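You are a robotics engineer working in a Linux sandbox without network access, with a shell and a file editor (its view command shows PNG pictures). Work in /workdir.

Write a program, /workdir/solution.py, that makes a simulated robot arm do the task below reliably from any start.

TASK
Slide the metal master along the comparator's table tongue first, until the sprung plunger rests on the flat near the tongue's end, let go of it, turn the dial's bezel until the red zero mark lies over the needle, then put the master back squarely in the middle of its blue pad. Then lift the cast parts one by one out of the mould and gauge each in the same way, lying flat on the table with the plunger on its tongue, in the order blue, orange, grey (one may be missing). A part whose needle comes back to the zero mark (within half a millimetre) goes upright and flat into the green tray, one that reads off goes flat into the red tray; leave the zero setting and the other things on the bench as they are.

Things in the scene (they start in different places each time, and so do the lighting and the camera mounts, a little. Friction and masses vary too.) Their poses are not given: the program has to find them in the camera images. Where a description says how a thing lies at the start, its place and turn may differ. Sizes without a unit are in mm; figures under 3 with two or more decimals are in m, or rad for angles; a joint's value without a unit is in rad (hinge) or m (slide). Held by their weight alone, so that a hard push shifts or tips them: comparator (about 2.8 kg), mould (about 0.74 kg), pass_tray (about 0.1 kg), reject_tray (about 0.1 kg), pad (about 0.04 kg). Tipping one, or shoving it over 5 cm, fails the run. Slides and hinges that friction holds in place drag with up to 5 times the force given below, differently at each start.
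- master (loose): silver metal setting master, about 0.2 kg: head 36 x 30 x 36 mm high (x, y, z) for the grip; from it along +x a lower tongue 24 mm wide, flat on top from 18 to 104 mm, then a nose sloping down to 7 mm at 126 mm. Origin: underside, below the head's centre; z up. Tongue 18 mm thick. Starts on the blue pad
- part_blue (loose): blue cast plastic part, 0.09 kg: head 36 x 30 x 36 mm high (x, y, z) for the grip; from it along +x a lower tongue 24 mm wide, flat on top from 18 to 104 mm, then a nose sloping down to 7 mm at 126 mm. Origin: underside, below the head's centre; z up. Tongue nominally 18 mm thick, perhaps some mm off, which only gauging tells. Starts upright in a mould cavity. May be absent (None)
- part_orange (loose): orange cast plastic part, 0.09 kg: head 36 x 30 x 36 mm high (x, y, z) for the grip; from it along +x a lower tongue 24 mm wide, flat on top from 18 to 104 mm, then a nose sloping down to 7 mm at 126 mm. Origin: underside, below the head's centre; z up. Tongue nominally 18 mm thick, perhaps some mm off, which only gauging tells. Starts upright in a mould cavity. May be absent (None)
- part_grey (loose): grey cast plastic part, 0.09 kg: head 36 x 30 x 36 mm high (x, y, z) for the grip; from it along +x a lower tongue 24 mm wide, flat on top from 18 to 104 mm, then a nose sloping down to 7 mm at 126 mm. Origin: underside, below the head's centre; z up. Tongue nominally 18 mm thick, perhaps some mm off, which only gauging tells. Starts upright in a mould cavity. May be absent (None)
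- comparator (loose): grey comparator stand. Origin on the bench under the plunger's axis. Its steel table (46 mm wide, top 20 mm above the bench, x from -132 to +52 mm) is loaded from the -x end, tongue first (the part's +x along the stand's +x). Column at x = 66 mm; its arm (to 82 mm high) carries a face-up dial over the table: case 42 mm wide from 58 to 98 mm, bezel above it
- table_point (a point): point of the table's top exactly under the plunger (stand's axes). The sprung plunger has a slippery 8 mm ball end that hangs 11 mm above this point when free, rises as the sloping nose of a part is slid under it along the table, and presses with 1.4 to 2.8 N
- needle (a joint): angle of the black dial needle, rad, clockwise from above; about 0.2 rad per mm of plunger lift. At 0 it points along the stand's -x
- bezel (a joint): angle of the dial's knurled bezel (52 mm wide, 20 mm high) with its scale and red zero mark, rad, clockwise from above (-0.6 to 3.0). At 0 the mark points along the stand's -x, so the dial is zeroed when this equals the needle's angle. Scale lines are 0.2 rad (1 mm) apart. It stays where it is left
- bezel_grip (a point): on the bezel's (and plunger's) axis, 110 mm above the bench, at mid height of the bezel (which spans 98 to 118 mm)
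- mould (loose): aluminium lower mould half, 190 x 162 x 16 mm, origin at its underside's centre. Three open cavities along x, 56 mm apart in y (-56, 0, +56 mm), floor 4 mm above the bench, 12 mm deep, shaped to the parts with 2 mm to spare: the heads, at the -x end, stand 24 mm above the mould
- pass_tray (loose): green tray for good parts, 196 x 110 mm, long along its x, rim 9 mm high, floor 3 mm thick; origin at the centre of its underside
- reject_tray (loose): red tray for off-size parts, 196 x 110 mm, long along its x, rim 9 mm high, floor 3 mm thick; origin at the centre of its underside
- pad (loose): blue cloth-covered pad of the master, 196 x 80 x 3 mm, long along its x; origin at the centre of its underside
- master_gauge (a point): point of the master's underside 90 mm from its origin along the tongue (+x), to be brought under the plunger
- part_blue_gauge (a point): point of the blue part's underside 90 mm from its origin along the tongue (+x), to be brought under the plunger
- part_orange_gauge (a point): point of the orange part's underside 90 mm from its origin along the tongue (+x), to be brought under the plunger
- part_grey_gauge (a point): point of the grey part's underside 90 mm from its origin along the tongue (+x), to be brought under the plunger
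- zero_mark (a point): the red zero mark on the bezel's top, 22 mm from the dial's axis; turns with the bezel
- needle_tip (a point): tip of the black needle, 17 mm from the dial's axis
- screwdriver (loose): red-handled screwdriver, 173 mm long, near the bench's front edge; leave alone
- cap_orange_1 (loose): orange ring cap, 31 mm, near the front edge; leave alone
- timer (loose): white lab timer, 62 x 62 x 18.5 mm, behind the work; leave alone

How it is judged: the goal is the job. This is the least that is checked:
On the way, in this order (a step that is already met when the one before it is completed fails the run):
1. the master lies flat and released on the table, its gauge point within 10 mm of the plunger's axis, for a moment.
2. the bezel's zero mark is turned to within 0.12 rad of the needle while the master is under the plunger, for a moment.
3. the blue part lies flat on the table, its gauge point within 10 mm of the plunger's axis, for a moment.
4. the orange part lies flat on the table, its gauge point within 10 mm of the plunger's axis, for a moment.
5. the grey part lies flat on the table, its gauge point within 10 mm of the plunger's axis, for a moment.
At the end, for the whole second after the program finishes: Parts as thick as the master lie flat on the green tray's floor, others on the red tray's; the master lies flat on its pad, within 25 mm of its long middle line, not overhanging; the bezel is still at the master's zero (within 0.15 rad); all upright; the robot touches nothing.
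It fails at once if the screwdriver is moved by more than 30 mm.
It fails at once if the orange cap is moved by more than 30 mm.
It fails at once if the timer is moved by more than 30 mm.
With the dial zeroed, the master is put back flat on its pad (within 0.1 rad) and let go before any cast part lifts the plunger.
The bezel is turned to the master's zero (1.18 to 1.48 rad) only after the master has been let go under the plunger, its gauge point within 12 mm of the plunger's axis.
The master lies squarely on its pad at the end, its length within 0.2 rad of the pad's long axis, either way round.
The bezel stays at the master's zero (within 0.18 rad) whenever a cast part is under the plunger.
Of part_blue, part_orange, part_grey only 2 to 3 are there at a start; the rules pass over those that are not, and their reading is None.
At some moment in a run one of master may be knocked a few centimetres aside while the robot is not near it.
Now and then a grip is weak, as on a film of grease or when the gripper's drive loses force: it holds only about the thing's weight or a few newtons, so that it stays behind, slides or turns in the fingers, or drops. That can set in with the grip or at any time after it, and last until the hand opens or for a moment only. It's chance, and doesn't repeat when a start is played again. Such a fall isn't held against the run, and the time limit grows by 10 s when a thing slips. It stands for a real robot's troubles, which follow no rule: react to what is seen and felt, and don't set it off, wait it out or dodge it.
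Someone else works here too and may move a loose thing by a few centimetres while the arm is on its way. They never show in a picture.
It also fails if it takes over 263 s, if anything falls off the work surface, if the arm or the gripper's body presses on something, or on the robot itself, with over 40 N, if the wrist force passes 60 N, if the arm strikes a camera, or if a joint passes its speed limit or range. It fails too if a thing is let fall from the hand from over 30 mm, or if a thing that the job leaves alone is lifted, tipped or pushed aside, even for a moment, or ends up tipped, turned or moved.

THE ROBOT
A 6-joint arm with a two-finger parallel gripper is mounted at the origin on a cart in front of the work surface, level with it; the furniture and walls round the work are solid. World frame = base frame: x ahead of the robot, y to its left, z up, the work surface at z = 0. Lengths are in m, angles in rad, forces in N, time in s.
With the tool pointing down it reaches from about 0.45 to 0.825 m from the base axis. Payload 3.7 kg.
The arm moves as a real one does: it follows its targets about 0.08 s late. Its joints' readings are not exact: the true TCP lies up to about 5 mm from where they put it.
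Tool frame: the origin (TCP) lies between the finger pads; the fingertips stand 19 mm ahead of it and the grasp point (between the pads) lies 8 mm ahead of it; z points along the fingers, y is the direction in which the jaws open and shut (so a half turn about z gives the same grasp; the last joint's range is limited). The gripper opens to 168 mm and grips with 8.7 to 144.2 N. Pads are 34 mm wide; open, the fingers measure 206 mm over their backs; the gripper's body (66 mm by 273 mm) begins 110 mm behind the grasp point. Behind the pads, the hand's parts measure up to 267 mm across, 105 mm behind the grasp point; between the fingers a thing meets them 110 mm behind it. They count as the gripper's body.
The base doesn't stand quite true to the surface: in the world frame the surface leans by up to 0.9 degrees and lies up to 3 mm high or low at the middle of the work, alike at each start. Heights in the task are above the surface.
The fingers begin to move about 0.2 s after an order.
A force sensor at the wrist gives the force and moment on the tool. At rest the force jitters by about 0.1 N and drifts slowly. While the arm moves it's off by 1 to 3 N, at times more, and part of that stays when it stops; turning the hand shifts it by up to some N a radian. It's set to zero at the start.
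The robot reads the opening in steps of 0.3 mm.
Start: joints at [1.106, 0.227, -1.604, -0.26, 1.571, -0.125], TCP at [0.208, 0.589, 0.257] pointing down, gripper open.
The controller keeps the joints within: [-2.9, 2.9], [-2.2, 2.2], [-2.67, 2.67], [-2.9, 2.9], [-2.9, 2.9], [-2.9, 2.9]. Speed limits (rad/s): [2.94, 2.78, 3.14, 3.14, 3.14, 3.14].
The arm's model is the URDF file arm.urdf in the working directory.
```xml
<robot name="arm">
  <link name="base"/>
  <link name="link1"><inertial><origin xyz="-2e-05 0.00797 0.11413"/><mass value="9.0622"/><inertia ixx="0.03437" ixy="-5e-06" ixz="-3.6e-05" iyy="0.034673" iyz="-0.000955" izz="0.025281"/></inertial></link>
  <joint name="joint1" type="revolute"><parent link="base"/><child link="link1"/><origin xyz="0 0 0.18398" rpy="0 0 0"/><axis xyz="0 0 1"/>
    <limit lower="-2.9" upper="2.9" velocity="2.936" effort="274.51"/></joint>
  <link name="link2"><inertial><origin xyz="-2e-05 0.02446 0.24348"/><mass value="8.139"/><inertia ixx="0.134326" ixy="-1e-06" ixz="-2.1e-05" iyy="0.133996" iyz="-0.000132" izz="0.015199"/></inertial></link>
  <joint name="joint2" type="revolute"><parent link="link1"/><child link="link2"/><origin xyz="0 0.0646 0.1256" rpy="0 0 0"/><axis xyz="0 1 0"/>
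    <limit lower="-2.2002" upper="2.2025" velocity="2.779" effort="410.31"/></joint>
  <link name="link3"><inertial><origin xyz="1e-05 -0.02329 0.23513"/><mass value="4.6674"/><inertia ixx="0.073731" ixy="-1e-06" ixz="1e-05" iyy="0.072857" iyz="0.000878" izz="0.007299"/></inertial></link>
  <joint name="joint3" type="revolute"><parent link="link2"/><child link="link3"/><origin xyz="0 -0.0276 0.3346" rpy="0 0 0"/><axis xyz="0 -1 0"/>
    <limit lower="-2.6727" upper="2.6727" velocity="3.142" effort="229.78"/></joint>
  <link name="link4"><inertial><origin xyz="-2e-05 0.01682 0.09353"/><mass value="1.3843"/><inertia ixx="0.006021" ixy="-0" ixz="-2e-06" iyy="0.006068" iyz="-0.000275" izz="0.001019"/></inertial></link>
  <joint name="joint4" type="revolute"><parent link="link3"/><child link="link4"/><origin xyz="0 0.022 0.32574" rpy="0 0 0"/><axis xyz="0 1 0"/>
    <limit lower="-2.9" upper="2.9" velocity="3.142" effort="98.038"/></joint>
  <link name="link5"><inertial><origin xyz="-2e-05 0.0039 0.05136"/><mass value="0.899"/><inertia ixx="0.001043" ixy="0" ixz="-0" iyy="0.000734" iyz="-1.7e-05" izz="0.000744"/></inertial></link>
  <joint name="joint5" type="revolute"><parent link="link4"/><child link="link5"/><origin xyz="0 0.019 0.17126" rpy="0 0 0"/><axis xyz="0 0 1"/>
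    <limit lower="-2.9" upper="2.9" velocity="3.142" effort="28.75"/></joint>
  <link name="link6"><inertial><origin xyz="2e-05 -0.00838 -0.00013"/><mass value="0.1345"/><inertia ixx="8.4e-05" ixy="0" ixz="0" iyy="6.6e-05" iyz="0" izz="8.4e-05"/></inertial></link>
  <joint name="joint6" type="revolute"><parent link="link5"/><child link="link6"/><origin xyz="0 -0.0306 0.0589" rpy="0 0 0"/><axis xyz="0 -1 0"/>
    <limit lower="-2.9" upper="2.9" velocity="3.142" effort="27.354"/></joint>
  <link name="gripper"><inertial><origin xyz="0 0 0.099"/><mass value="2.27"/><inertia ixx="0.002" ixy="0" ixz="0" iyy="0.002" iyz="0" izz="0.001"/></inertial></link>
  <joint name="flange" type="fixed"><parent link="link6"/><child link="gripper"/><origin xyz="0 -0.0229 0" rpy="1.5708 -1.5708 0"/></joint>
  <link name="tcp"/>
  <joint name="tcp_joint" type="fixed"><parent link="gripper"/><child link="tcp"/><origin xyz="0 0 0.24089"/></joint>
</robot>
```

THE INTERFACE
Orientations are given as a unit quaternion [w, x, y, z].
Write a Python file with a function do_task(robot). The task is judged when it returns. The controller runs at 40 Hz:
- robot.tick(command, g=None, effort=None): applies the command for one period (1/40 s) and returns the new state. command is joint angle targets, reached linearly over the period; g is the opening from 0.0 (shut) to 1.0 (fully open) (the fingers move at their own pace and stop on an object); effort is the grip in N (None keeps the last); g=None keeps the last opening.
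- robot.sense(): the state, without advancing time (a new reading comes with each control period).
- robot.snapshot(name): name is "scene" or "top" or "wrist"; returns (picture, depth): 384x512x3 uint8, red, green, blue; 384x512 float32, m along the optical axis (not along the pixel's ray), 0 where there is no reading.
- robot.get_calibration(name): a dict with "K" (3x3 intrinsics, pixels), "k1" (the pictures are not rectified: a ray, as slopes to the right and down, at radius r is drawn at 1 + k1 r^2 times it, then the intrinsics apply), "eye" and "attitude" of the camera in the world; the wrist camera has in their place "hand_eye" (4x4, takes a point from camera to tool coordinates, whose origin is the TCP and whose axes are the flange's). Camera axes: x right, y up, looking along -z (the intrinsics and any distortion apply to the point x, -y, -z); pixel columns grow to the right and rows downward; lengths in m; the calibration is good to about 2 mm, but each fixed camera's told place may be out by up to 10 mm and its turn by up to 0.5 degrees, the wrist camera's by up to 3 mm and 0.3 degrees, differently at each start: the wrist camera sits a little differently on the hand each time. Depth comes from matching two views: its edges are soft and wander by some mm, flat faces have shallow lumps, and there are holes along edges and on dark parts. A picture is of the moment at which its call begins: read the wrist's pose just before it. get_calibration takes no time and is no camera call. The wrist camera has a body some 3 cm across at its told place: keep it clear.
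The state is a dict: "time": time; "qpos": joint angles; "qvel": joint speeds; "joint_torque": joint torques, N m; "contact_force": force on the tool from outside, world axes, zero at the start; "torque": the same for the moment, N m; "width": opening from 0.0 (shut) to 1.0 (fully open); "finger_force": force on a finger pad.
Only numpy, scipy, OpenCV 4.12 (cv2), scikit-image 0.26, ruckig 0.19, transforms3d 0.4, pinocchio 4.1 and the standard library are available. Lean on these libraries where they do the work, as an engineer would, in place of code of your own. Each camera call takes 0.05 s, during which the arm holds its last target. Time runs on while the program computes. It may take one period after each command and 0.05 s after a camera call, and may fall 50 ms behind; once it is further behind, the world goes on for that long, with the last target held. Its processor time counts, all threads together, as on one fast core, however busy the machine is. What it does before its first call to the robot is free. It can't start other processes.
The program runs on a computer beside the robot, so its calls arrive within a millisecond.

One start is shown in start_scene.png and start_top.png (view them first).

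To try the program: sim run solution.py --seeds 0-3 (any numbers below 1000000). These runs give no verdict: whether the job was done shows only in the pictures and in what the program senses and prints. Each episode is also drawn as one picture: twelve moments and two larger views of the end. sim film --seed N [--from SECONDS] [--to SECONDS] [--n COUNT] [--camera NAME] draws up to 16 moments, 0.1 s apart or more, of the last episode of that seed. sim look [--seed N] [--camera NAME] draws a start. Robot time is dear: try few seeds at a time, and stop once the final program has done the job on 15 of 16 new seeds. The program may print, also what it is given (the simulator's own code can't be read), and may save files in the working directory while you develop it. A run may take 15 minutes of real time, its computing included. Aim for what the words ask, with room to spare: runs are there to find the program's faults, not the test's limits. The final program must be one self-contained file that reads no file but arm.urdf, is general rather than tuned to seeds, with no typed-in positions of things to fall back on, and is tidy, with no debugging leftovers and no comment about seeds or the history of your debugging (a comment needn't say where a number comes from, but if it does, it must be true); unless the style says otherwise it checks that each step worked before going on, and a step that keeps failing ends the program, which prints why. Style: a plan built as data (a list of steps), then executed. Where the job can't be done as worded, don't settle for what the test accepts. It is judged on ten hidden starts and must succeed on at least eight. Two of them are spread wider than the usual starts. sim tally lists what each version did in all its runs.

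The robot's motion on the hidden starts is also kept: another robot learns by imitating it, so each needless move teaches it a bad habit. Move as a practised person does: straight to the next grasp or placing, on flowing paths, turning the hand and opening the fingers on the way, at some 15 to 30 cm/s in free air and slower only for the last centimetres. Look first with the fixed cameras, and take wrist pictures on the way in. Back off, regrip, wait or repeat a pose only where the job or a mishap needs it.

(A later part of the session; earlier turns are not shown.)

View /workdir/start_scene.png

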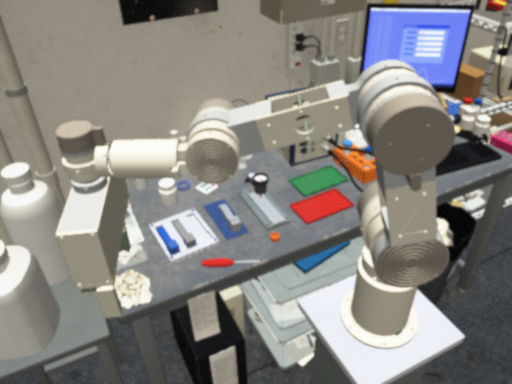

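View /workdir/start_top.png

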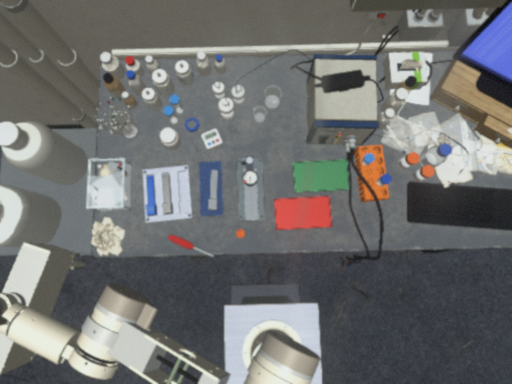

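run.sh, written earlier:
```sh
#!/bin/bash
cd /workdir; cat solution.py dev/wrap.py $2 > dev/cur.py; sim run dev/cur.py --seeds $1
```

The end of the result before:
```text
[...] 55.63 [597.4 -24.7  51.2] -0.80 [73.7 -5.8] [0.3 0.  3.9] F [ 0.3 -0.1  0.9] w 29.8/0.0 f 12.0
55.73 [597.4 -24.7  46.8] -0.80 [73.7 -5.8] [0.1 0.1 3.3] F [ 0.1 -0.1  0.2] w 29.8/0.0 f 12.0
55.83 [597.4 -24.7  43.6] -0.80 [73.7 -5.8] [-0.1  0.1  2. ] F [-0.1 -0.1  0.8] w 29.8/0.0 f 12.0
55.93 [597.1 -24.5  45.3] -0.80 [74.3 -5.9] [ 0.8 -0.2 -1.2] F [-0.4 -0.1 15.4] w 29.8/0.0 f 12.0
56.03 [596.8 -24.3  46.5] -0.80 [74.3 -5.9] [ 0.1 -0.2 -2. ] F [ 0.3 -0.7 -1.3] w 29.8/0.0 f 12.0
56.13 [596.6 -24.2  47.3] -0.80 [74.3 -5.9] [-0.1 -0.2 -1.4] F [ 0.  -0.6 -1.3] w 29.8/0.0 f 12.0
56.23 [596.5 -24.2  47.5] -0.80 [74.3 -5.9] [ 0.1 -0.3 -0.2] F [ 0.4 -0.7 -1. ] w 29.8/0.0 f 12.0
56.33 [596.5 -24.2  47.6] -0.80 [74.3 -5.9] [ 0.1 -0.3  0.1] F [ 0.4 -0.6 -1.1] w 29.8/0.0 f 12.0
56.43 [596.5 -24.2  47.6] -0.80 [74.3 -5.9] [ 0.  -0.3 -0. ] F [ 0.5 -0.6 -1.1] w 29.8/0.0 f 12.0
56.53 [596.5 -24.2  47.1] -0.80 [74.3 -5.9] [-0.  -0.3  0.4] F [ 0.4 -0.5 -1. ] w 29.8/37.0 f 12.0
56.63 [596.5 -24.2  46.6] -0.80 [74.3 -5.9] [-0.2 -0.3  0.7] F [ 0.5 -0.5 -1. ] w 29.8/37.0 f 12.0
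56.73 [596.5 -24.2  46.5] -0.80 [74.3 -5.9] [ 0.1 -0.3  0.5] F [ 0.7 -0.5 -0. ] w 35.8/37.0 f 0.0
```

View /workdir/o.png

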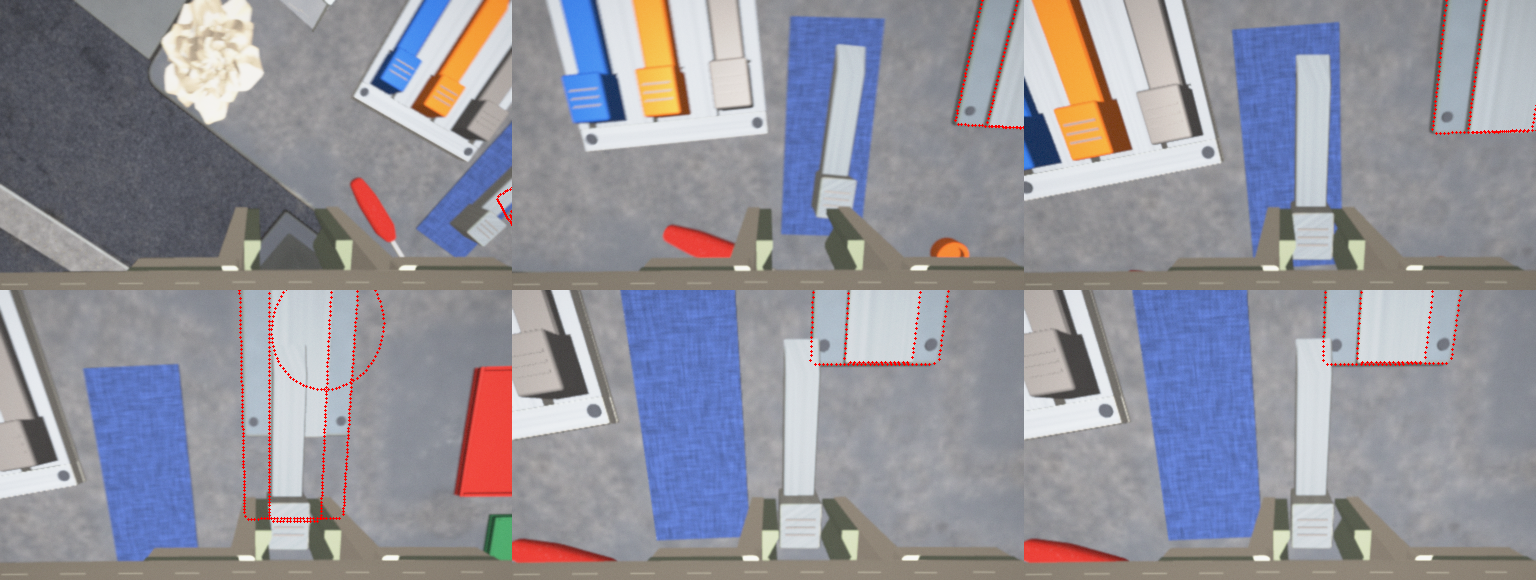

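```bash
cd /workdir && cp solution.py dev/v16.py && cat > dev/e.py <<'E'
from ed import Ed
with Ed() as rep:
    rep.between("    masks = np.dstack([view.face_mask(guess","        _, score, _,",'''    masks = [view.face_mask(guess, face, xy) for face in faces]
    # Each face is scored just inside and just outside its edge; what disagrees counts double.
    layers = list(product(range(len(faces)), (1, -1)))
    scores = np.dstack([np.array([-2, 0, 1], np.float32)[side * masks[index] + 1] for index, side in layers])
    best = -np.inf, guess
    for yaw in np.linspace(-turn, turn, 1 + 2 * int(np.ceil(turn * radius / (2 * step)))):
        template = np.zeros((2 * half + 1, 2 * half + 1, len(layers)), np.float32)
        for layer, (index, side) in enumerate(layers):
            edge = faces[index].edge
            spots = (edge[:, :2] - centre - side * step * edge[:, 2:]) @ frame(yaw=-yaw)[:2, :2]
            template[(*(np.round(spots / step).astype(int) + half).T, layer)] = 1
''')
    rep("cv2.matchTemplate(masks, template","cv2.matchTemplate(scores, template")
    rep("max(visible.sum(), len(edge) / 4)","max(visible.sum(), min(len(edge) / 4, 75))")
    rep('''        self.span = 0.0                    # width of what the fingers were last closed on
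''','''        self.span = 0.0                    # width of what the fingers were last closed on
        self.least_squeeze = 0.0           # finger force below which the grip has given way
''')
    rep('self.state["finger_force"] > 0.7 * self.effort and','self.state["finger_force"] > self.least_squeeze and')
    rep("self.span, self.opening, self.effort = span, 0.0, effort","self.span, self.opening, self.effort, self.least_squeeze = span, 0.0, effort, 0.7 * effort")
    rep("self.travel(lambda: viewpoint, opening=0.1)","self.travel(lambda: viewpoint, opening=None if self.held else 0.1)")
    rep.between("    def recover(self):","    # Steps",'''    def recover(self):
        """After a mishap: stop, and put down a part that has slipped. A weak grip is renewed if the
        part can be let go on the spot; otherwise it will do, as long as the part stays in place."""
        arm = self.arm
        arm.brake()
        if self.held and (arm.firm or not self.grounded()):
            with suppress(Mishap):
                self.look()
                arm.gripping, arm.least_squeeze = True, arm.least_squeeze if arm.firm else 0.0
                return
        if self.held:
            self.put_down()
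        elif arm.opening == 0:
            arm.release()

    def over_pick(self):
        return norm(self.arm.goal[:2] - self.picked_at[:2, 3]) < 10 * MM

    def grounded(self):
        return self.over_pick() or self.along_table(self.arm.aim @ self.in_hand)

    def put_down(self):
        """Set the held part down where it was picked or on the nearest clear ground, and let go."""
        arm, scene, name = self.arm, self.scene, self.held
        arm.gripping = False
        rested, near = scene.poses[name], self.over_pick()
        if arm.width > 10 * MM and not self.along_table(arm.aim @ self.in_hand):
            target = self.picked_at if near else self.clear_ground()
            with suppress(Mishap):
                arm.glide(frame(z=max(arm.goal[2] - target[2, 3], 0)) @ target, BRISK)
                arm.run(leaving=0.1)
            with suppress(Mishap):
                arm.effort = LOOSE_FORCE           # lets a drooping part pivot flat again
                arm.feel(TOUCH_FORCE)
                arm.glide(frame(z=min(target[2, 3] - arm.goal[2], 0)) @ arm.aim, WARY)
                while arm.time_left > 0 and arm.width > 10 * MM:
                    arm.tick()
            arm.brake()
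        self.let_go()
        if near:
            scene.poses[name] = rested
        self.lost.add(name)

    def flat_places(self, obstacles):
        """Poses in which the held part would lie flat, nearest first: facing as now, or along a fixture."""
        scene = self.scene
        local = inv(scene.bench) @ self.arm.aim @ self.in_hand
        heights = HeightMap((apply(inv(scene.bench), np.vstack([obstacles.things, scene.clutter])), 6 * MM))
        shifts = grid(0.2, 6 * MM).reshape(-1, 2)
        places = []
        for turn in [0] + [wrap(2 * (yaw_of(scene.poses[name]) - yaw_of(local))) / 2 for name in FACES]:
            turned = frame(*local[:2, 3], 0, yaw_of(local) + turn)
            x, y = (apply(turned, slab(-18, 126, 15, 0, 10))[:, :2] + shifts[:, None]).T
            under = heights.at(x, y)
            flat = (np.ptp(under, axis=0) < 4.5 * MM) & (under.max(axis=0) < 22 * MM)
            flat &= x.min(axis=0) > scene.front_edge + 15 * MM
            places += [(norm(shift) + 0.06 * abs(turn), (*shift, z), turned)
                       for shift, z in zip(shifts[flat], np.median(under[:, flat], axis=0))]
        for _, shift, turned in sorted(places, key=lambda place: place[0]):
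            yield scene.bench @ frame(*shift) @ turned

    def clear_ground(self):
        """The nearest pose of the hand, reached by going across and then down, that lays the held
        part flat and free."""
        arm, dial, obstacles = self.arm, self.scene.dial(), Obstacles(self.scene, without=self.held)
        opening = self.grip.span + 12 * MM
        least = min(obstacles.room(arm.aim, opening), AMPLE_ROOM) - 0.5 * MM

        def passable(hand):
            return clearance(hand @ self.in_hand, PART_BOXES, dial) > 0 and obstacles.room(hand, opening) > least

        for hand in map(self.holding, self.flat_places(obstacles)):
            if reachable(hand) and obstacles.room(hand, opening) > AMPLE_ROOM:
                across = (to_vector(hand) - arm.goal) * (1, 1, 0, 1, 1, 1)
                if all(passable(frame(*arm.goal + across * done)) for done in np.linspace(1, 0, 12, False)):
                    return hand
        raise Mishap(f"there is nowhere to put the {self.held} part down")

''')
E
python dev/e.py; python -W ignore dev/t4.py;  python -W ignore dev/sv.py; python -W ignore dev/t.py > /tmp/new.txt; grep -o "a[01]\.[0-9]*" /tmp/new.txt | awk '{s+=substr($1,2)>=.65;n++}END{print s,n}'; sed -i 's/^from solution import/from solution import/' dev/sv.py; cp solution.py /tmp/new.py; cp dev/v16.py solution.py; python -W ignore dev/t.py > /tmp/old.txt; python -W ignore dev/t4.py >/dev/null; cp /tmp/new.py solution.py;  grep -o "a[01]\.[0-9]*" /tmp/old.txt | awk '{s+=substr($1,2)>=.65;n++}END{print s,n}'; python -W ignore dev/sv.py >/dev/null
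```

View /workdir/o.png

```text
1.58 [0.646 0.047] 0.001 | [0.646 0.047] 0.0 | [0.586 0.101] -0.299 | [0.586 0.101] -0.299 0.0
2.48 [0.633 0.036] 0.001 | [0.634 0.039] 0.99 | [0.633 0.039] 0.001 | [0.634 0.039] 0.005 0.99
4.01 [0.633 0.036] 0.001 | [0.634 0.038] 0.95 | [0.633 0.039] 0.001 | [0.635 0.038] 0.004 0.96
4.63 [0.633 0.036] 0.001 | [0.633 0.036] 0.0 | [0.657 0.057] 0.001 | [0.657 0.057] 0.003 1.0
7.86 [0.633 0.036] 0.001 | [0.633 0.036] 0.0 | [0.654 0.057] 0.001 | [0.657 0.057] -0.0 0.96
7.91 [0.657 0.057] -0.0 | [0.657 0.057] 0.96 | [0.657 0.057] -0.0 | [0.657 0.057] 0.004 0.96
[0.658 0.057] 0.0004919713121460953
0.82 0.90 0.98 1.00 1.00 1.00 ['blue', 'grey', 'orange'] [ 0.644 -0.034] 0.337 28575
0.94 0.85 0.91 1.00 1.00 1.00 ['blue', 'grey', 'orange'] [0.556 0.054] 0.329 29731
0.85 0.89 0.97 1.00 0.97 1.00 ['blue', 'grey', 'orange'] [0.6   0.101] 0.323 30597
0.88 0.88 0.97 1.00 0.99 0.98 ['blue', 'grey', 'orange'] [ 0.582 -0.025] 0.335 29718
0.86 0.89 0.99 1.00 1.00 1.00 ['grey', 'orange'] [0.62  0.075] 0.328 29406
0.89 0.92 0.99 1.00 1.00 0.99 ['blue', 'grey', 'orange'] [ 0.626 -0.009] 0.331 29622
0.85 0.88 0.97 0.89 1.00 0.99 ['grey', 'orange'] [0.59  0.053] 0.328 29888
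0.85 0.94 0.98 1.00 1.00 1.00 ['blue', 'grey'] [0.668 0.081] 0.323 30708
0.96 0.90 0.55 0.55 0.98 1.00 0.96 1.00 ['blue', 'orange'] [0.567 0.052] 0.318 30780
0.90 0.87 0.81 1.00 1.00 1.00 ['blue', 'orange'] [0.573 0.05 ] 0.328 29016
0.87 0.90 0.96 0.98 1.00 1.00 ['grey', 'orange'] [0.673 0.042] 0.338 28995
0.87 0.90 0.98 1.00 1.00 1.00 ['blue', 'orange'] [0.635 0.024] 0.329 29149
1.04 0.93 0.56 0.56 0.56 1.00 1.00 1.00 1.00 ['grey', 'orange'] [0.65  0.083] 0.342 29922
0.93 0.91 0.82 1.00 1.00 1.00 ['blue', 'orange'] [ 0.624 -0.002] 0.329 30421
0.88 0.89 0.99 1.00 0.98 1.00 ['blue', 'grey', 'orange'] [0.633 0.075] 0.327 30434
0.91 0.92 0.94 1.00 1.00 1.00 ['grey', 'orange'] [0.539 0.007] 0.329 29293
0.92 0.88 0.92 1.00 0.99 1.00 ['grey', 'orange'] [ 0.62  -0.027] 0.323 30173
0.96 0.88 0.97 0.99 0.96 1.00 ['blue', 'grey', 'orange'] [ 0.626 -0.029] 0.319 30953
0.88 0.89 0.92 1.00 0.98 1.00 ['grey', 'orange'] [0.57  0.063] 0.333 29090
0.93 0.87 0.96 1.00 1.00 1.00 ['blue', 'grey', 'orange'] [0.579 0.125] 0.336 29029
0.83 0.89 0.95 1.00 1.00 1.00 ['blue', 'grey', 'orange'] [ 0.633 -0.011] 0.337 28539
0.92 0.90 0.91 1.00 1.00 1.00 ['blue', 'grey', 'orange'] [ 0.554 -0.012] 0.326 29816
0.87 0.87 0.99 1.00 1.00 1.00 ['blue', 'grey', 'orange'] [0.632 0.067] 0.326 29674
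0.90 0.87 1.00 1.00 1.00 1.00 ['blue', 'grey'] [0.596 0.066] 0.328 29204
0.89 0.90 0.95 1.00 1.00 1.00 ['blue', 'grey', 'orange'] [0.586 0.025] 0.323 30691
0.88 0.88 0.99 1.00 0.98 1.00 ['blue', 'grey', 'orange'] [0.612 0.06 ] 0.318 30544
0.95 0.91 0.54 0.96 1.00 1.00 1.00 ['grey', 'orange'] [0.627 0.085] 0.321 30058
0.96 0.83 0.98 1.00 1.00 1.00 ['blue', 'grey', 'orange'] [0.612 0.095] 0.335 28716
0.87 0.87 0.97 1.00 1.00 1.00 ['blue', 'orange'] [0.648 0.078] 0.328 29330
0.96 0.89 0.94 1.00 1.00 1.00 ['grey', 'orange'] [0.639 0.077] 0.327 29917
0.96 0.95 0.99 1.00 1.00 0.97 ['blue', 'grey', 'orange'] [0.555 0.056] 0.32 29939
0.95 0.90 0.99 1.00 1.00 1.00 ['blue', 'grey', 'orange'] [0.672 0.013] 0.337 28810
135 142
135 144
```

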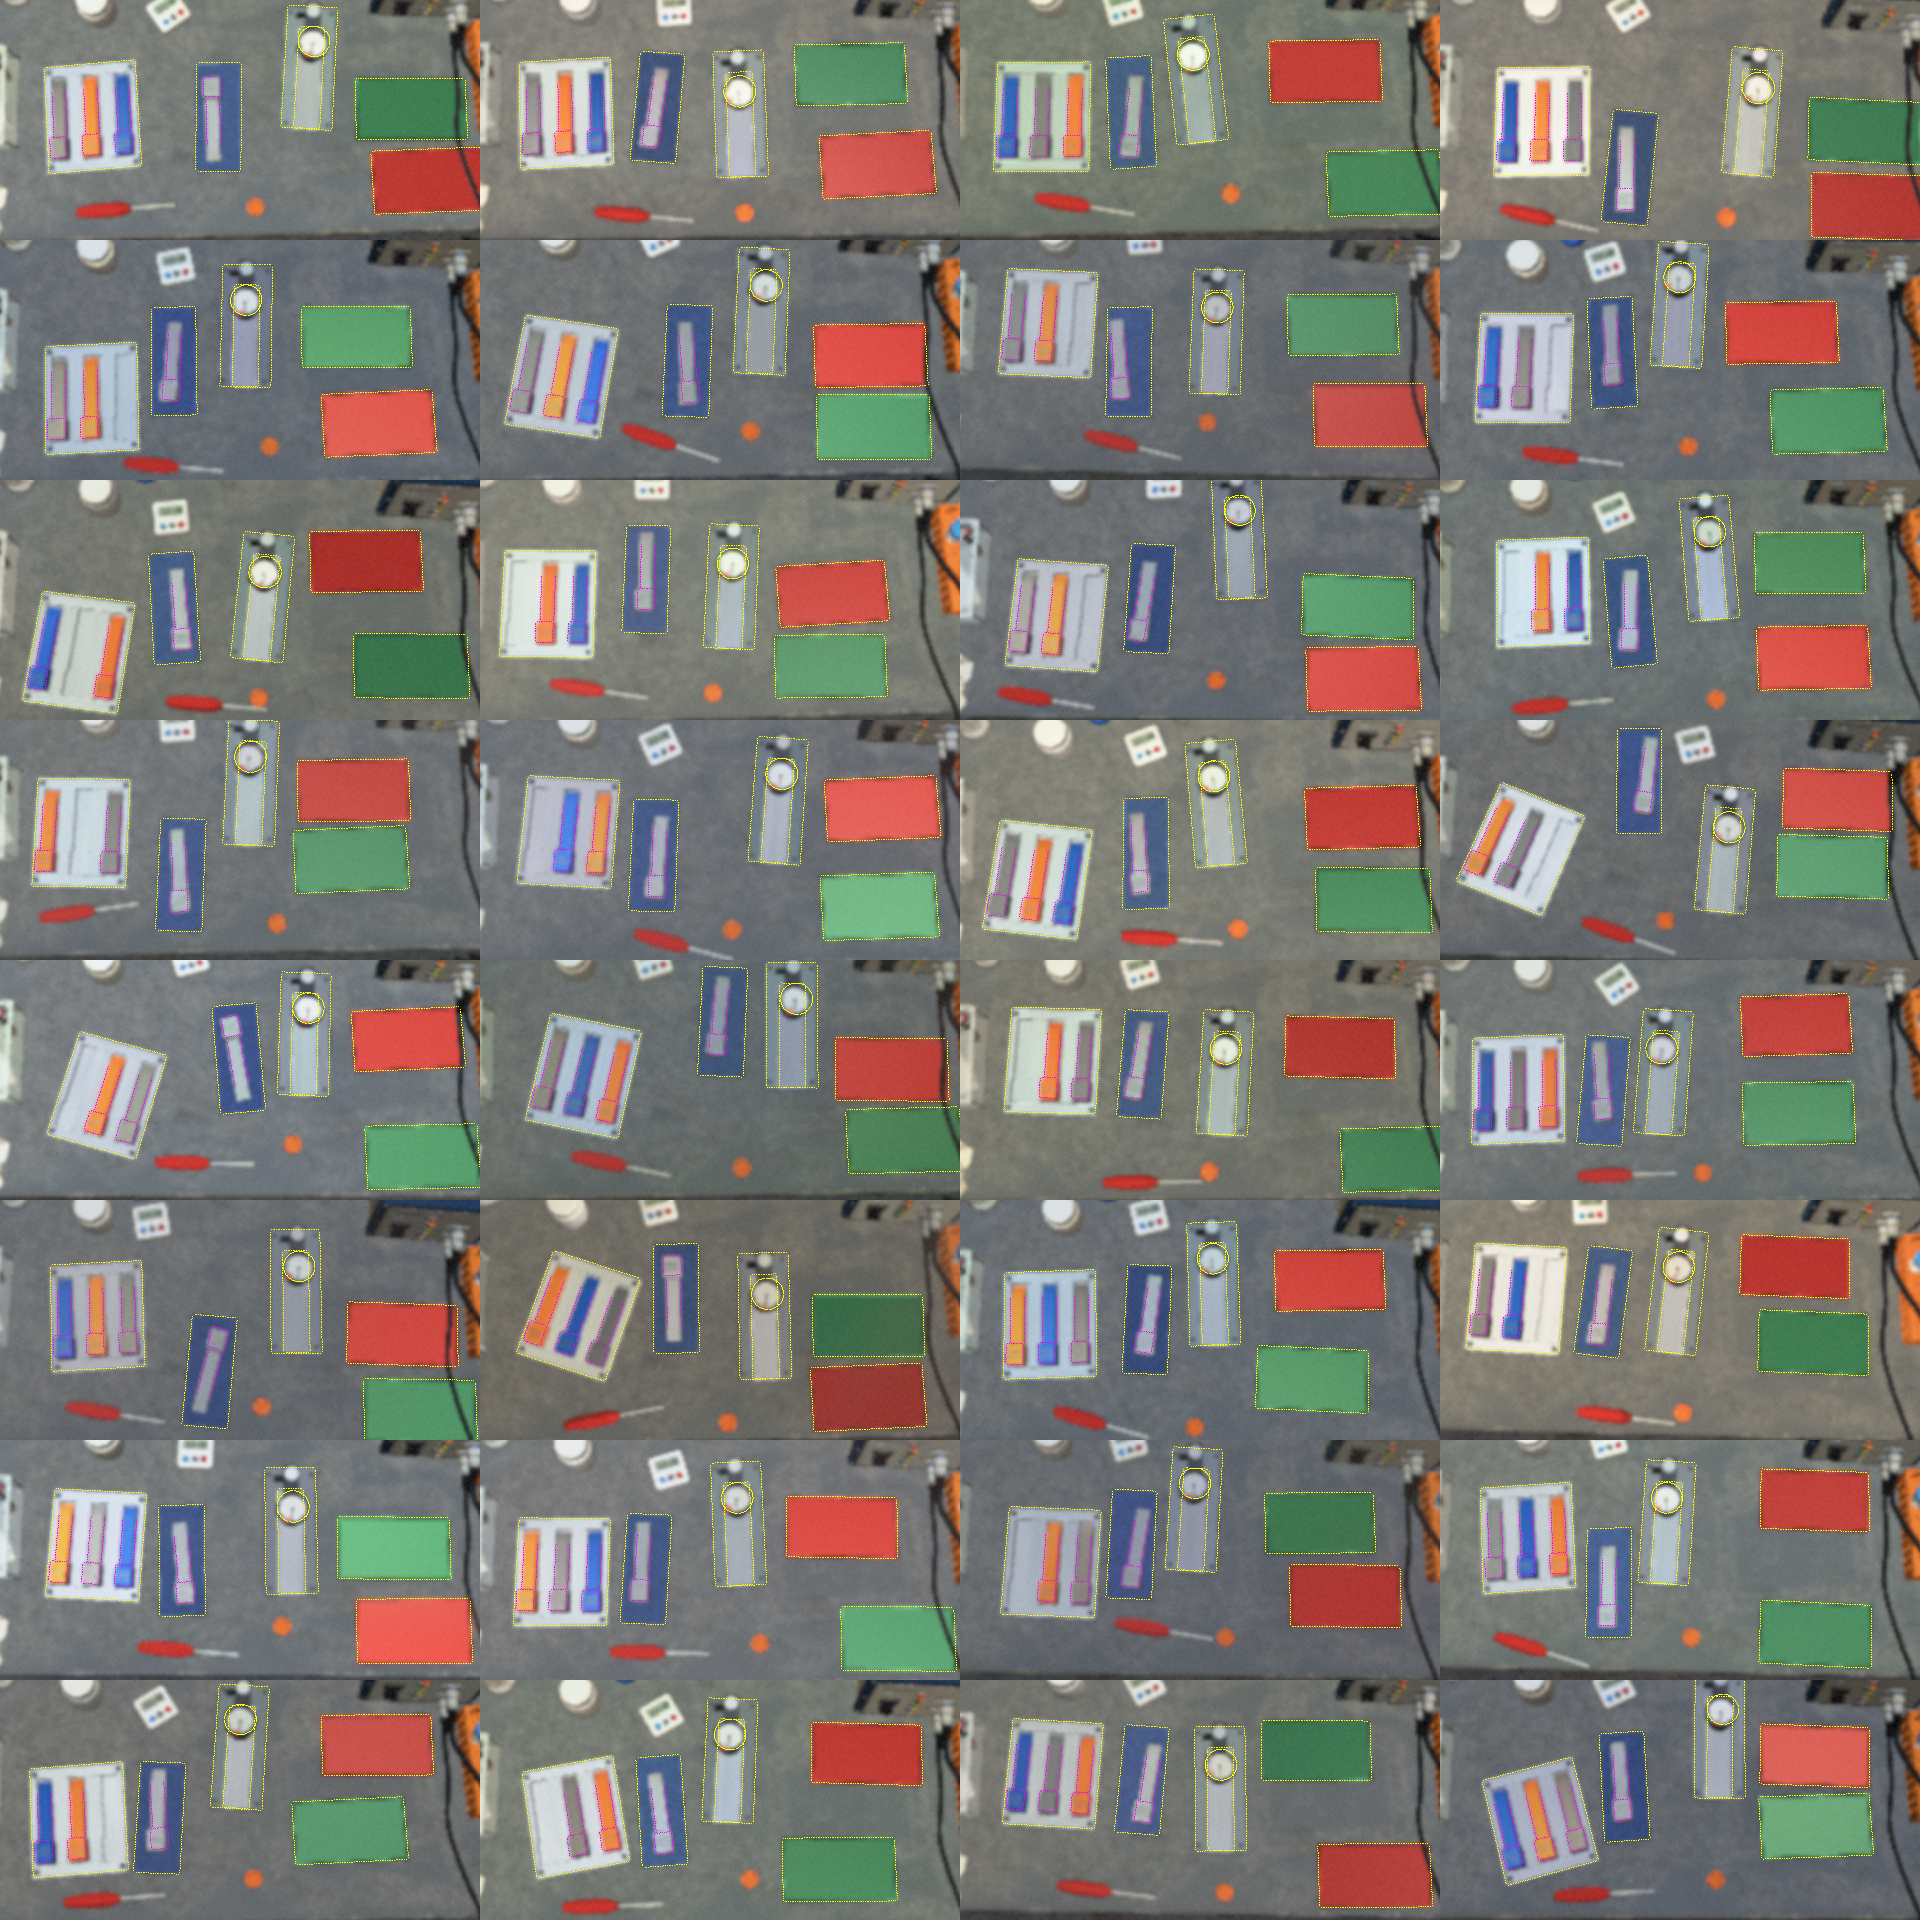

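```bash
cd /workdir && python -W ignore dev/sv.py > /tmp/a.txt; cat > dev/e.py <<'E'
from ed import Ed
with Ed() as rep:
    rep.between("    masks = [view.face_mask(guess","    return best[1]",'''    # Each face is scored just inside and just outside its edge; what disagrees counts double.
    layers = []
    for face in faces:
        mask = view.face_mask(guess, face, xy)
        for side in (1, -1):
            scores = sliding_window_view(np.int8([-2, 0, 1])[side * mask + 1], (len(xy) - 2 * half,) * 2)
            layers.append((scores, (face.edge[:, :2] - centre) / step - side * face.edge[:, 2:]))
    best = -np.inf, guess
    for yaw in np.linspace(-turn, turn, 1 + 2 * int(np.ceil(turn * radius / (2 * step)))):
        rotation = frame(yaw=-yaw)[:2, :2]
        total = sum(scores[tuple(np.round(spots @ rotation).astype(int).T + half)].sum(axis=0, dtype=np.float32)
                    for scores, spots in layers)
        _, score, _, (column, row) = cv2.minMaxLoc(total)
        if score > best[0]:
            best = score, guess @ frame(*xy[row + half, column + half], 0, yaw) @ frame(*-centre)
''')
    rep("from numpy.linalg import inv, norm","from numpy.lib.stride_tricks import sliding_window_view\nfrom numpy.linalg import inv, norm")
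E
python dev/e.py;python -W ignore dev/sv.py > /tmp/b.txt; paste -d'\n' /tmp/a.txt /tmp/b.txt | cut -c1-100 ; python -W ignore dev/t4.py; python -W ignore dev/t.py > /tmp/new.txt; grep -o "a[01]\.[0-9]*" /tmp/new.txt | awk '{s+=substr($1,2)>=.65;n++}END{print s,n}'
```

```text
0.81 0.90 0.98 1.00 1.00 1.00 ['blue', 'grey', 'orange'] [ 0.644 -0.034] 0.337 28575
0.50 0.90 0.98 1.00 1.00 1.00 ['blue', 'grey', 'orange'] [ 0.644 -0.034] 0.337 28575
0.89 0.85 0.91 1.00 1.00 1.00 ['blue', 'grey', 'orange'] [0.556 0.054] 0.329 29731
0.67 0.85 0.91 1.00 1.00 1.00 ['blue', 'grey', 'orange'] [0.556 0.054] 0.329 29731
0.95 0.89 0.97 1.00 0.97 1.00 ['blue', 'grey', 'orange'] [0.6   0.101] 0.323 30597
0.66 0.89 0.97 1.00 0.97 1.00 ['blue', 'grey', 'orange'] [0.6   0.101] 0.323 30597
0.90 0.88 0.97 1.00 0.99 0.98 ['blue', 'grey', 'orange'] [ 0.582 -0.025] 0.335 29718
0.64 0.88 0.97 1.00 1.00 0.98 ['blue', 'grey', 'orange'] [ 0.582 -0.025] 0.335 29718
0.85 0.89 0.99 1.00 1.00 1.00 ['grey', 'orange'] [0.62  0.075] 0.328 29406
0.65 0.89 0.99 1.00 1.00 1.00 ['grey', 'orange'] [0.62  0.075] 0.328 29406
0.89 0.92 0.99 1.00 1.00 0.99 ['blue', 'grey', 'orange'] [ 0.626 -0.009] 0.331 29622
0.58 0.92 0.99 1.00 1.00 0.99 ['blue', 'grey', 'orange'] [ 0.626 -0.009] 0.331 29622
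0.92 0.88 0.97 0.89 1.00 0.99 ['grey', 'orange'] [0.59  0.053] 0.328 29888
0.69 0.88 0.97 0.89 1.00 0.99 ['grey', 'orange'] [0.59  0.053] 0.328 29888
0.94 0.94 0.98 1.00 1.00 1.00 ['blue', 'grey'] [0.668 0.081] 0.323 30708
0.69 0.94 0.98 1.00 1.00 1.00 ['blue', 'grey'] [0.668 0.081] 0.323 30708
1.09 0.90 0.55 0.55 0.98 1.00 0.96 1.00 ['blue', 'orange'] [0.567 0.052] 0.318 30780
0.70 0.90 0.55 0.55 0.98 1.00 0.98 1.00 ['blue', 'orange'] [0.567 0.052] 0.318 30779
0.91 0.87 0.81 1.00 1.00 1.00 ['blue', 'orange'] [0.573 0.05 ] 0.328 29016
0.66 0.87 0.81 1.00 1.00 1.00 ['blue', 'orange'] [0.573 0.05 ] 0.328 29016
0.84 0.90 0.96 0.98 1.00 1.00 ['grey', 'orange'] [0.673 0.042] 0.338 28995
0.66 0.90 0.96 0.98 1.00 1.00 ['grey', 'orange'] [0.673 0.042] 0.338 28995
0.89 0.90 0.98 1.00 1.00 1.00 ['blue', 'orange'] [0.635 0.024] 0.329 29149
0.67 0.90 0.98 1.00 1.00 1.00 ['blue', 'orange'] [0.635 0.024] 0.329 29149
1.09 0.93 0.56 0.56 0.56 1.00 1.00 1.00 1.00 ['grey', 'orange'] [0.65  0.083] 0.342 29922
0.66 0.93 0.56 0.56 0.55 1.00 1.00 1.00 1.00 ['grey', 'orange'] [0.65  0.083] 0.342 29922
0.93 0.91 0.82 1.00 1.00 1.00 ['blue', 'orange'] [ 0.624 -0.002] 0.329 30421
0.67 0.91 0.83 1.00 1.00 1.00 ['blue', 'orange'] [ 0.624 -0.002] 0.329 30421
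0.95 0.89 0.99 1.00 0.98 1.00 ['blue', 'grey', 'orange'] [0.633 0.075] 0.327 30434
0.64 0.89 0.99 1.00 0.97 1.00 ['blue', 'grey', 'orange'] [0.633 0.075] 0.327 30434
0.95 0.92 0.94 1.00 1.00 1.00 ['grey', 'orange'] [0.539 0.007] 0.329 29293
0.66 0.92 0.94 1.00 1.00 1.00 ['grey', 'orange'] [0.539 0.007] 0.329 29293
0.96 0.88 0.92 1.00 0.99 1.00 ['grey', 'orange'] [ 0.62  -0.027] 0.323 30173
0.66 0.88 0.92 1.00 0.99 1.00 ['grey', 'orange'] [ 0.62  -0.027] 0.323 30173
0.92 0.88 0.97 0.99 0.96 1.00 ['blue', 'grey', 'orange'] [ 0.626 -0.029] 0.319 30953
0.62 0.88 0.97 0.99 0.96 1.00 ['blue', 'grey', 'orange'] [ 0.626 -0.029] 0.319 30953
0.92 0.89 0.92 1.00 0.98 1.00 ['grey', 'orange'] [0.57  0.063] 0.333 29090
0.68 0.89 0.92 1.00 0.99 1.00 ['grey', 'orange'] [0.57  0.063] 0.333 29090
1.00 0.87 0.96 1.00 1.00 1.00 ['blue', 'grey', 'orange'] [0.579 0.125] 0.336 29029
0.62 0.87 0.96 1.00 1.00 1.00 ['blue', 'grey', 'orange'] [0.579 0.125] 0.336 29029
0.91 0.89 0.95 1.00 1.00 1.00 ['blue', 'grey', 'orange'] [ 0.633 -0.011] 0.337 28539
0.62 0.89 0.95 1.00 1.00 1.00 ['blue', 'grey', 'orange'] [ 0.633 -0.011] 0.337 28539
0.86 0.90 0.91 1.00 1.00 1.00 ['blue', 'grey', 'orange'] [ 0.554 -0.012] 0.326 29816
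0.64 0.90 0.91 1.00 1.00 1.00 ['blue', 'grey', 'orange'] [ 0.554 -0.012] 0.326 29816
0.86 0.87 0.99 1.00 1.00 1.00 ['blue', 'grey', 'orange'] [0.632 0.067] 0.326 29674
0.63 0.87 0.98 1.00 1.00 1.00 ['blue', 'grey', 'orange'] [0.632 0.067] 0.326 29674
0.88 0.87 1.00 1.00 1.00 1.00 ['blue', 'grey'] [0.596 0.066] 0.328 29204
0.62 0.87 1.00 1.00 1.00 1.00 ['blue', 'grey'] [0.596 0.066] 0.328 29204
0.91 0.90 0.95 1.00 1.00 1.00 ['blue', 'grey', 'orange'] [0.586 0.025] 0.323 30691
0.62 0.90 0.95 1.00 1.00 1.00 ['blue', 'grey', 'orange'] [0.586 0.025] 0.323 30691
0.96 0.88 0.99 1.00 0.98 1.00 ['blue', 'grey', 'orange'] [0.612 0.06 ] 0.318 30544
0.59 0.88 0.99 1.00 0.98 1.00 ['blue', 'grey', 'orange'] [0.612 0.06 ] 0.318 30544
0.93 0.91 0.54 0.96 1.00 1.00 1.00 ['grey', 'orange'] [0.627 0.085] 0.321 30058
0.65 0.91 0.54 0.96 1.00 1.00 1.00 ['grey', 'orange'] [0.627 0.085] 0.321 30058
0.90 0.83 0.98 1.00 1.00 1.00 ['blue', 'grey', 'orange'] [0.612 0.095] 0.335 28716
0.66 0.83 0.98 1.00 1.00 1.00 ['blue', 'grey', 'orange'] [0.612 0.095] 0.335 28716
0.88 0.87 0.97 1.00 1.00 1.00 ['blue', 'orange'] [0.648 0.078] 0.328 29330
0.67 0.87 0.97 1.00 1.00 1.00 ['blue', 'orange'] [0.648 0.078] 0.328 29330
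0.90 0.89 0.94 1.00 1.00 1.00 ['grey', 'orange'] [0.639 0.077] 0.327 29917
0.62 0.89 0.94 1.00 1.00 1.00 ['grey', 'orange'] [0.639 0.077] 0.327 29916
0.94 0.95 0.99 1.00 1.00 0.97 ['blue', 'grey', 'orange'] [0.555 0.056] 0.32 29939
0.65 0.95 0.99 1.00 1.00 0.98 ['blue', 'grey', 'orange'] [0.555 0.056] 0.32 29940
1.05 0.90 0.99 1.00 1.00 1.00 ['blue', 'grey', 'orange'] [0.672 0.013] 0.337 28810
0.66 0.90 0.99 1.00 1.00 1.00 ['blue', 'grey', 'orange'] [0.672 0.013] 0.337 28810
1.58 [0.646 0.047] 0.001 | [0.646 0.047] 0.0 | [0.589 0.107] -0.256 | [0.589 0.107] -0.256 0.0
2.48 [0.633 0.036] 0.001 | [0.634 0.039] 0.99 | [0.633 0.039] 0.001 | [0.634 0.039] 0.005 0.99
4.01 [0.633 0.036] 0.001 | [0.634 0.038] 0.95 | [0.633 0.039] 0.001 | [0.635 0.038] 0.004 0.96
4.63 [0.633 0.036] 0.001 | [0.633 0.036] 0.0 | [0.657 0.057] 0.001 | [0.657 0.057] 0.003 1.0
7.86 [0.633 0.036] 0.001 | [0.633 0.036] 0.0 | [0.657 0.057] 0.001 | [0.657 0.057] 0.001 0.96
7.91 [0.657 0.057] -0.0 | [0.657 0.057] 0.96 | [0.657 0.057] -0.0 | [0.657 0.057] 0.004 0.96
[0.658 0.057] 0.0004919713121460953
135 142
```

```bash
cd /workdir && cat > dev/weak.py <<'E'
_st=dict(rng=None,t=None,done=set(),on=0,dur=0)
def _FAULT(r,g,effort):
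    j=r.job;t=r.last['time']
    if _st['rng'] is None:_st['rng']=np.random.default_rng(int(r.get_calibration('top')['eye'][0]*1e6))
    if j and j.held and j.arm.gripping:
        key=(j.held,j.held in j.homes and (j.held!='master' or j.dial is not None))
        if key not in _st['done']:
            _st['done'].add(key);_st['t']=t+(_st['rng'].uniform(.8,2.4) if key[1] else _st['rng'].uniform(.4,2.2 if j.held!='master' else 1.3));_st['dur']=_st['rng'].choice([.4,99,99,-1,-1])
    if _st['t'] and t>_st['t']:
        if t<_st['t']+max(_st['dur'],.1) and g==0:
            if not _st['on']:print('  INJECT',_st['dur'],j.held,j.arm.goal[:3].round(3),j.arm.pose[:3,3].round(3));_st['on']=1
            return (j.arm.span/STROKE+.01,effort) if _st['dur']<0 else (g,8.7)
        _st['t']=None;_st['on']=0
    return g,effort
E
dev/run.sh 101,11,12,13 dev/weak.py
```

```text
seed 101: ran (63.98 s, 0.56 s of it while the program computed)
  peaks (forces smoothed over 0.04 s; joint_speed as a share of its limit): {'wrist_N': 9.07, 'joint_speed': 0.64}; upsets: ['master knocked at 30.2 s']
  printed:
      5.19   INJECT 0.4 master [0.5   0.001 0.059] [0.432 0.003 0.07 ]
      5.22 gauge master: the grip gave way
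     11.79 dial zeroed at 1.32 rad, needle at 1.32 rad
     14.94   INJECT 99.0 master [0.515 0.096 0.062] [0.436 0.01  0.076]
     14.97 stow master: the grip gave way
     20.59   INJECT 99.0 blue [0.433 0.001 0.074] [0.431 0.157 0.099]
     20.62 gauge blue: the grip gave way
     23.32 blue reads -0.11 mm: green tray
     23.32   grip blue [1.571 0.022 0.    0.048]
     27.18   INJECT 99.0 blue [ 0.599 -0.11   0.071] [ 0.442 -0.012  0.084]
     27.20 stow blue: the grip gave way
     27.45   grip blue [1.571 0.022 0.    0.048]
     29.43   grip orange [0.    0.016 0.    0.035]
     35.20   INJECT 99.0 orange [0.433 0.001 0.073] [0.431 0.066 0.097]
     35.23 gauge orange: the grip gave way
     35.48   grip orange [0.    0.016 0.    0.035]
     37.40 orange reads +3.88 mm: red tray
     39.95   INJECT 0.4 orange [ 0.49  -0.102  0.044] [ 0.488 -0.099  0.065]
     39.98 stow orange: the grip gave way
     47.23   INJECT 99.0 grey [0.5   0.001 0.06 ] [0.433 0.001 0.069]
     47.25 gauge grey: the grip gave way
     49.42 grey reads -0.10 mm: green tray
     49.42   grip grey [1.571 0.022 0.    0.048]
     53.92   INJECT 99.0 grey [ 0.639 -0.112  0.098] [ 0.471 -0.038  0.103]
     53.95 stow grey: the grip gave way
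     54.20   grip grey [1.571 0.022 0.    0.048]
     57.20 the master has been knocked aside
     62.60 done
    log 3083_949
    {'master': 17.9, 'blue': 18.1, 'orange': 22.0, 'grey': 17.9}
    hold min agree 0.91 max dev [1.  0.3 1.1 0.  0.  6.1]
seed 11: ran (49.36 s, 0.41 s of it while the program computed)
  peaks (forces smoothed over 0.04 s; joint_speed as a share of its limit): {'wrist_N': 9.96, 'joint_speed': 0.62}; upsets: ['master knocked at 28.3 s']
  printed:
      4.29   INJECT 0.4 master [0.42  0.067 0.073] [0.448 0.158 0.075]
      4.32 gauge master: the grip gave way
     11.39 dial zeroed at 1.32 rad, needle at 1.34 rad
     15.34   INJECT 99.0 master [0.488 0.209 0.041] [0.485 0.205 0.061]
     15.37 stow master: the grip gave way
     18.47 gauge blue: blue is not where it should be
     21.02 gauge blue: the grip gave way
     21.27   hold [ 9.200e-01 -1.100e+00  4.000e-02 -1.460e+00  5.000e-02  6.165e+01
     -6.250e+00]
     21.53   INJECT -1.0 blue [0.416 0.381 0.097] [0.416 0.288 0.096]
     29.48 gauge blue: blue is nowhere to be seen lying upright
     35.63 gauge blue: blue is nowhere to be seen lying upright
     41.78 gauge blue: blue is nowhere to be seen lying upright
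     47.93 gauge blue: blue is nowhere to be seen lying upright
     47.93 stopping: gauge blue failed 6 times
    log 3065_836
    {'master': 18.0, 'blue': 18.0, 'orange': 21.8, 'grey': 18.0}
    hold min agree 0.92 max dev [ 1.1  0.1  1.5  0.  61.6 13.3]
seed 12: ran (47.73 s, 0.18 s of it while the program computed)
  peaks (forces smoothed over 0.04 s; joint_speed as a share of its limit): {'wrist_N': 10.37, 'joint_speed': 0.39}
  printed:
      5.21   INJECT 99.0 master [0.396 0.014 0.073] [0.412 0.066 0.075]
      5.23 gauge master: the grip gave way
     11.21 dial zeroed at 1.33 rad, needle at 1.33 rad
     14.41   INJECT -1.0 master [0.584 0.161 0.061] [0.397 0.017 0.07 ]
     14.63 stow master: the grip gave way
     14.88   hold [   0.      0.      0.      7.42   36.63 -209.45    3.85]
     22.21 stow master: master is nowhere to be seen lying upright
     28.23 stow master: master is nowhere to be seen lying upright
     34.26 stow master: master is nowhere to be seen lying upright
     40.28 stow master: master is nowhere to be seen lying upright
     46.31 stow master: master is nowhere to be seen lying upright
     46.31 stopping: stow master failed 6 times
    log 3109_778
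    {'master': 18.0, 'blue': 18.0, 'orange': 18.0, 'grey': 18.0}
    hold min agree 0.00 max dev [  0.7   0.7   7.4  36.6 209.4  10.6]
seed 13: ran (30.73 s, 0.16 s of it while the program computed)
  peaks (forces smoothed over 0.04 s; joint_speed as a share of its limit): {'wrist_N': 21.68, 'joint_speed': 0.32}; upsets: ['comparator was moved 32 mm at 2.3 s']
  printed:
      4.25   INJECT -1.0 master [0.476 0.088 0.072] [0.456 0.121 0.075]
      4.47 gauge master: the grip gave way
      5.03 gauge master: the hand met something with 20 N
      5.28   hold [ 0.   -0.99 -0.    4.68 -0.    0.   15.75]
     11.40 gauge master: master is nowhere to be seen lying upright
     17.38 gauge master: master is nowhere to be seen lying upright
     23.35 gauge master: master is nowhere to be seen lying upright
     29.32 gauge master: master is nowhere to be seen lying upright
     29.32 stopping: gauge master failed 6 times
    log 3325_719
    {'master': 17.8, 'blue': 18.0, 'orange': 18.0, 'grey': 18.0}
    hold min agree 0.00 max dev [ 1.   0.1  4.7  0.   0.  15.7]
seed 11 drawn, picture: /workdir/pics/film_70_11.png
seed 12 drawn, picture: /workdir/pics/film_70_12.png
seed 13 drawn, picture: /workdir/pics/film_70_13.png
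seed 101 drawn, picture: /workdir/pics/film_70_101.png
4 run
```

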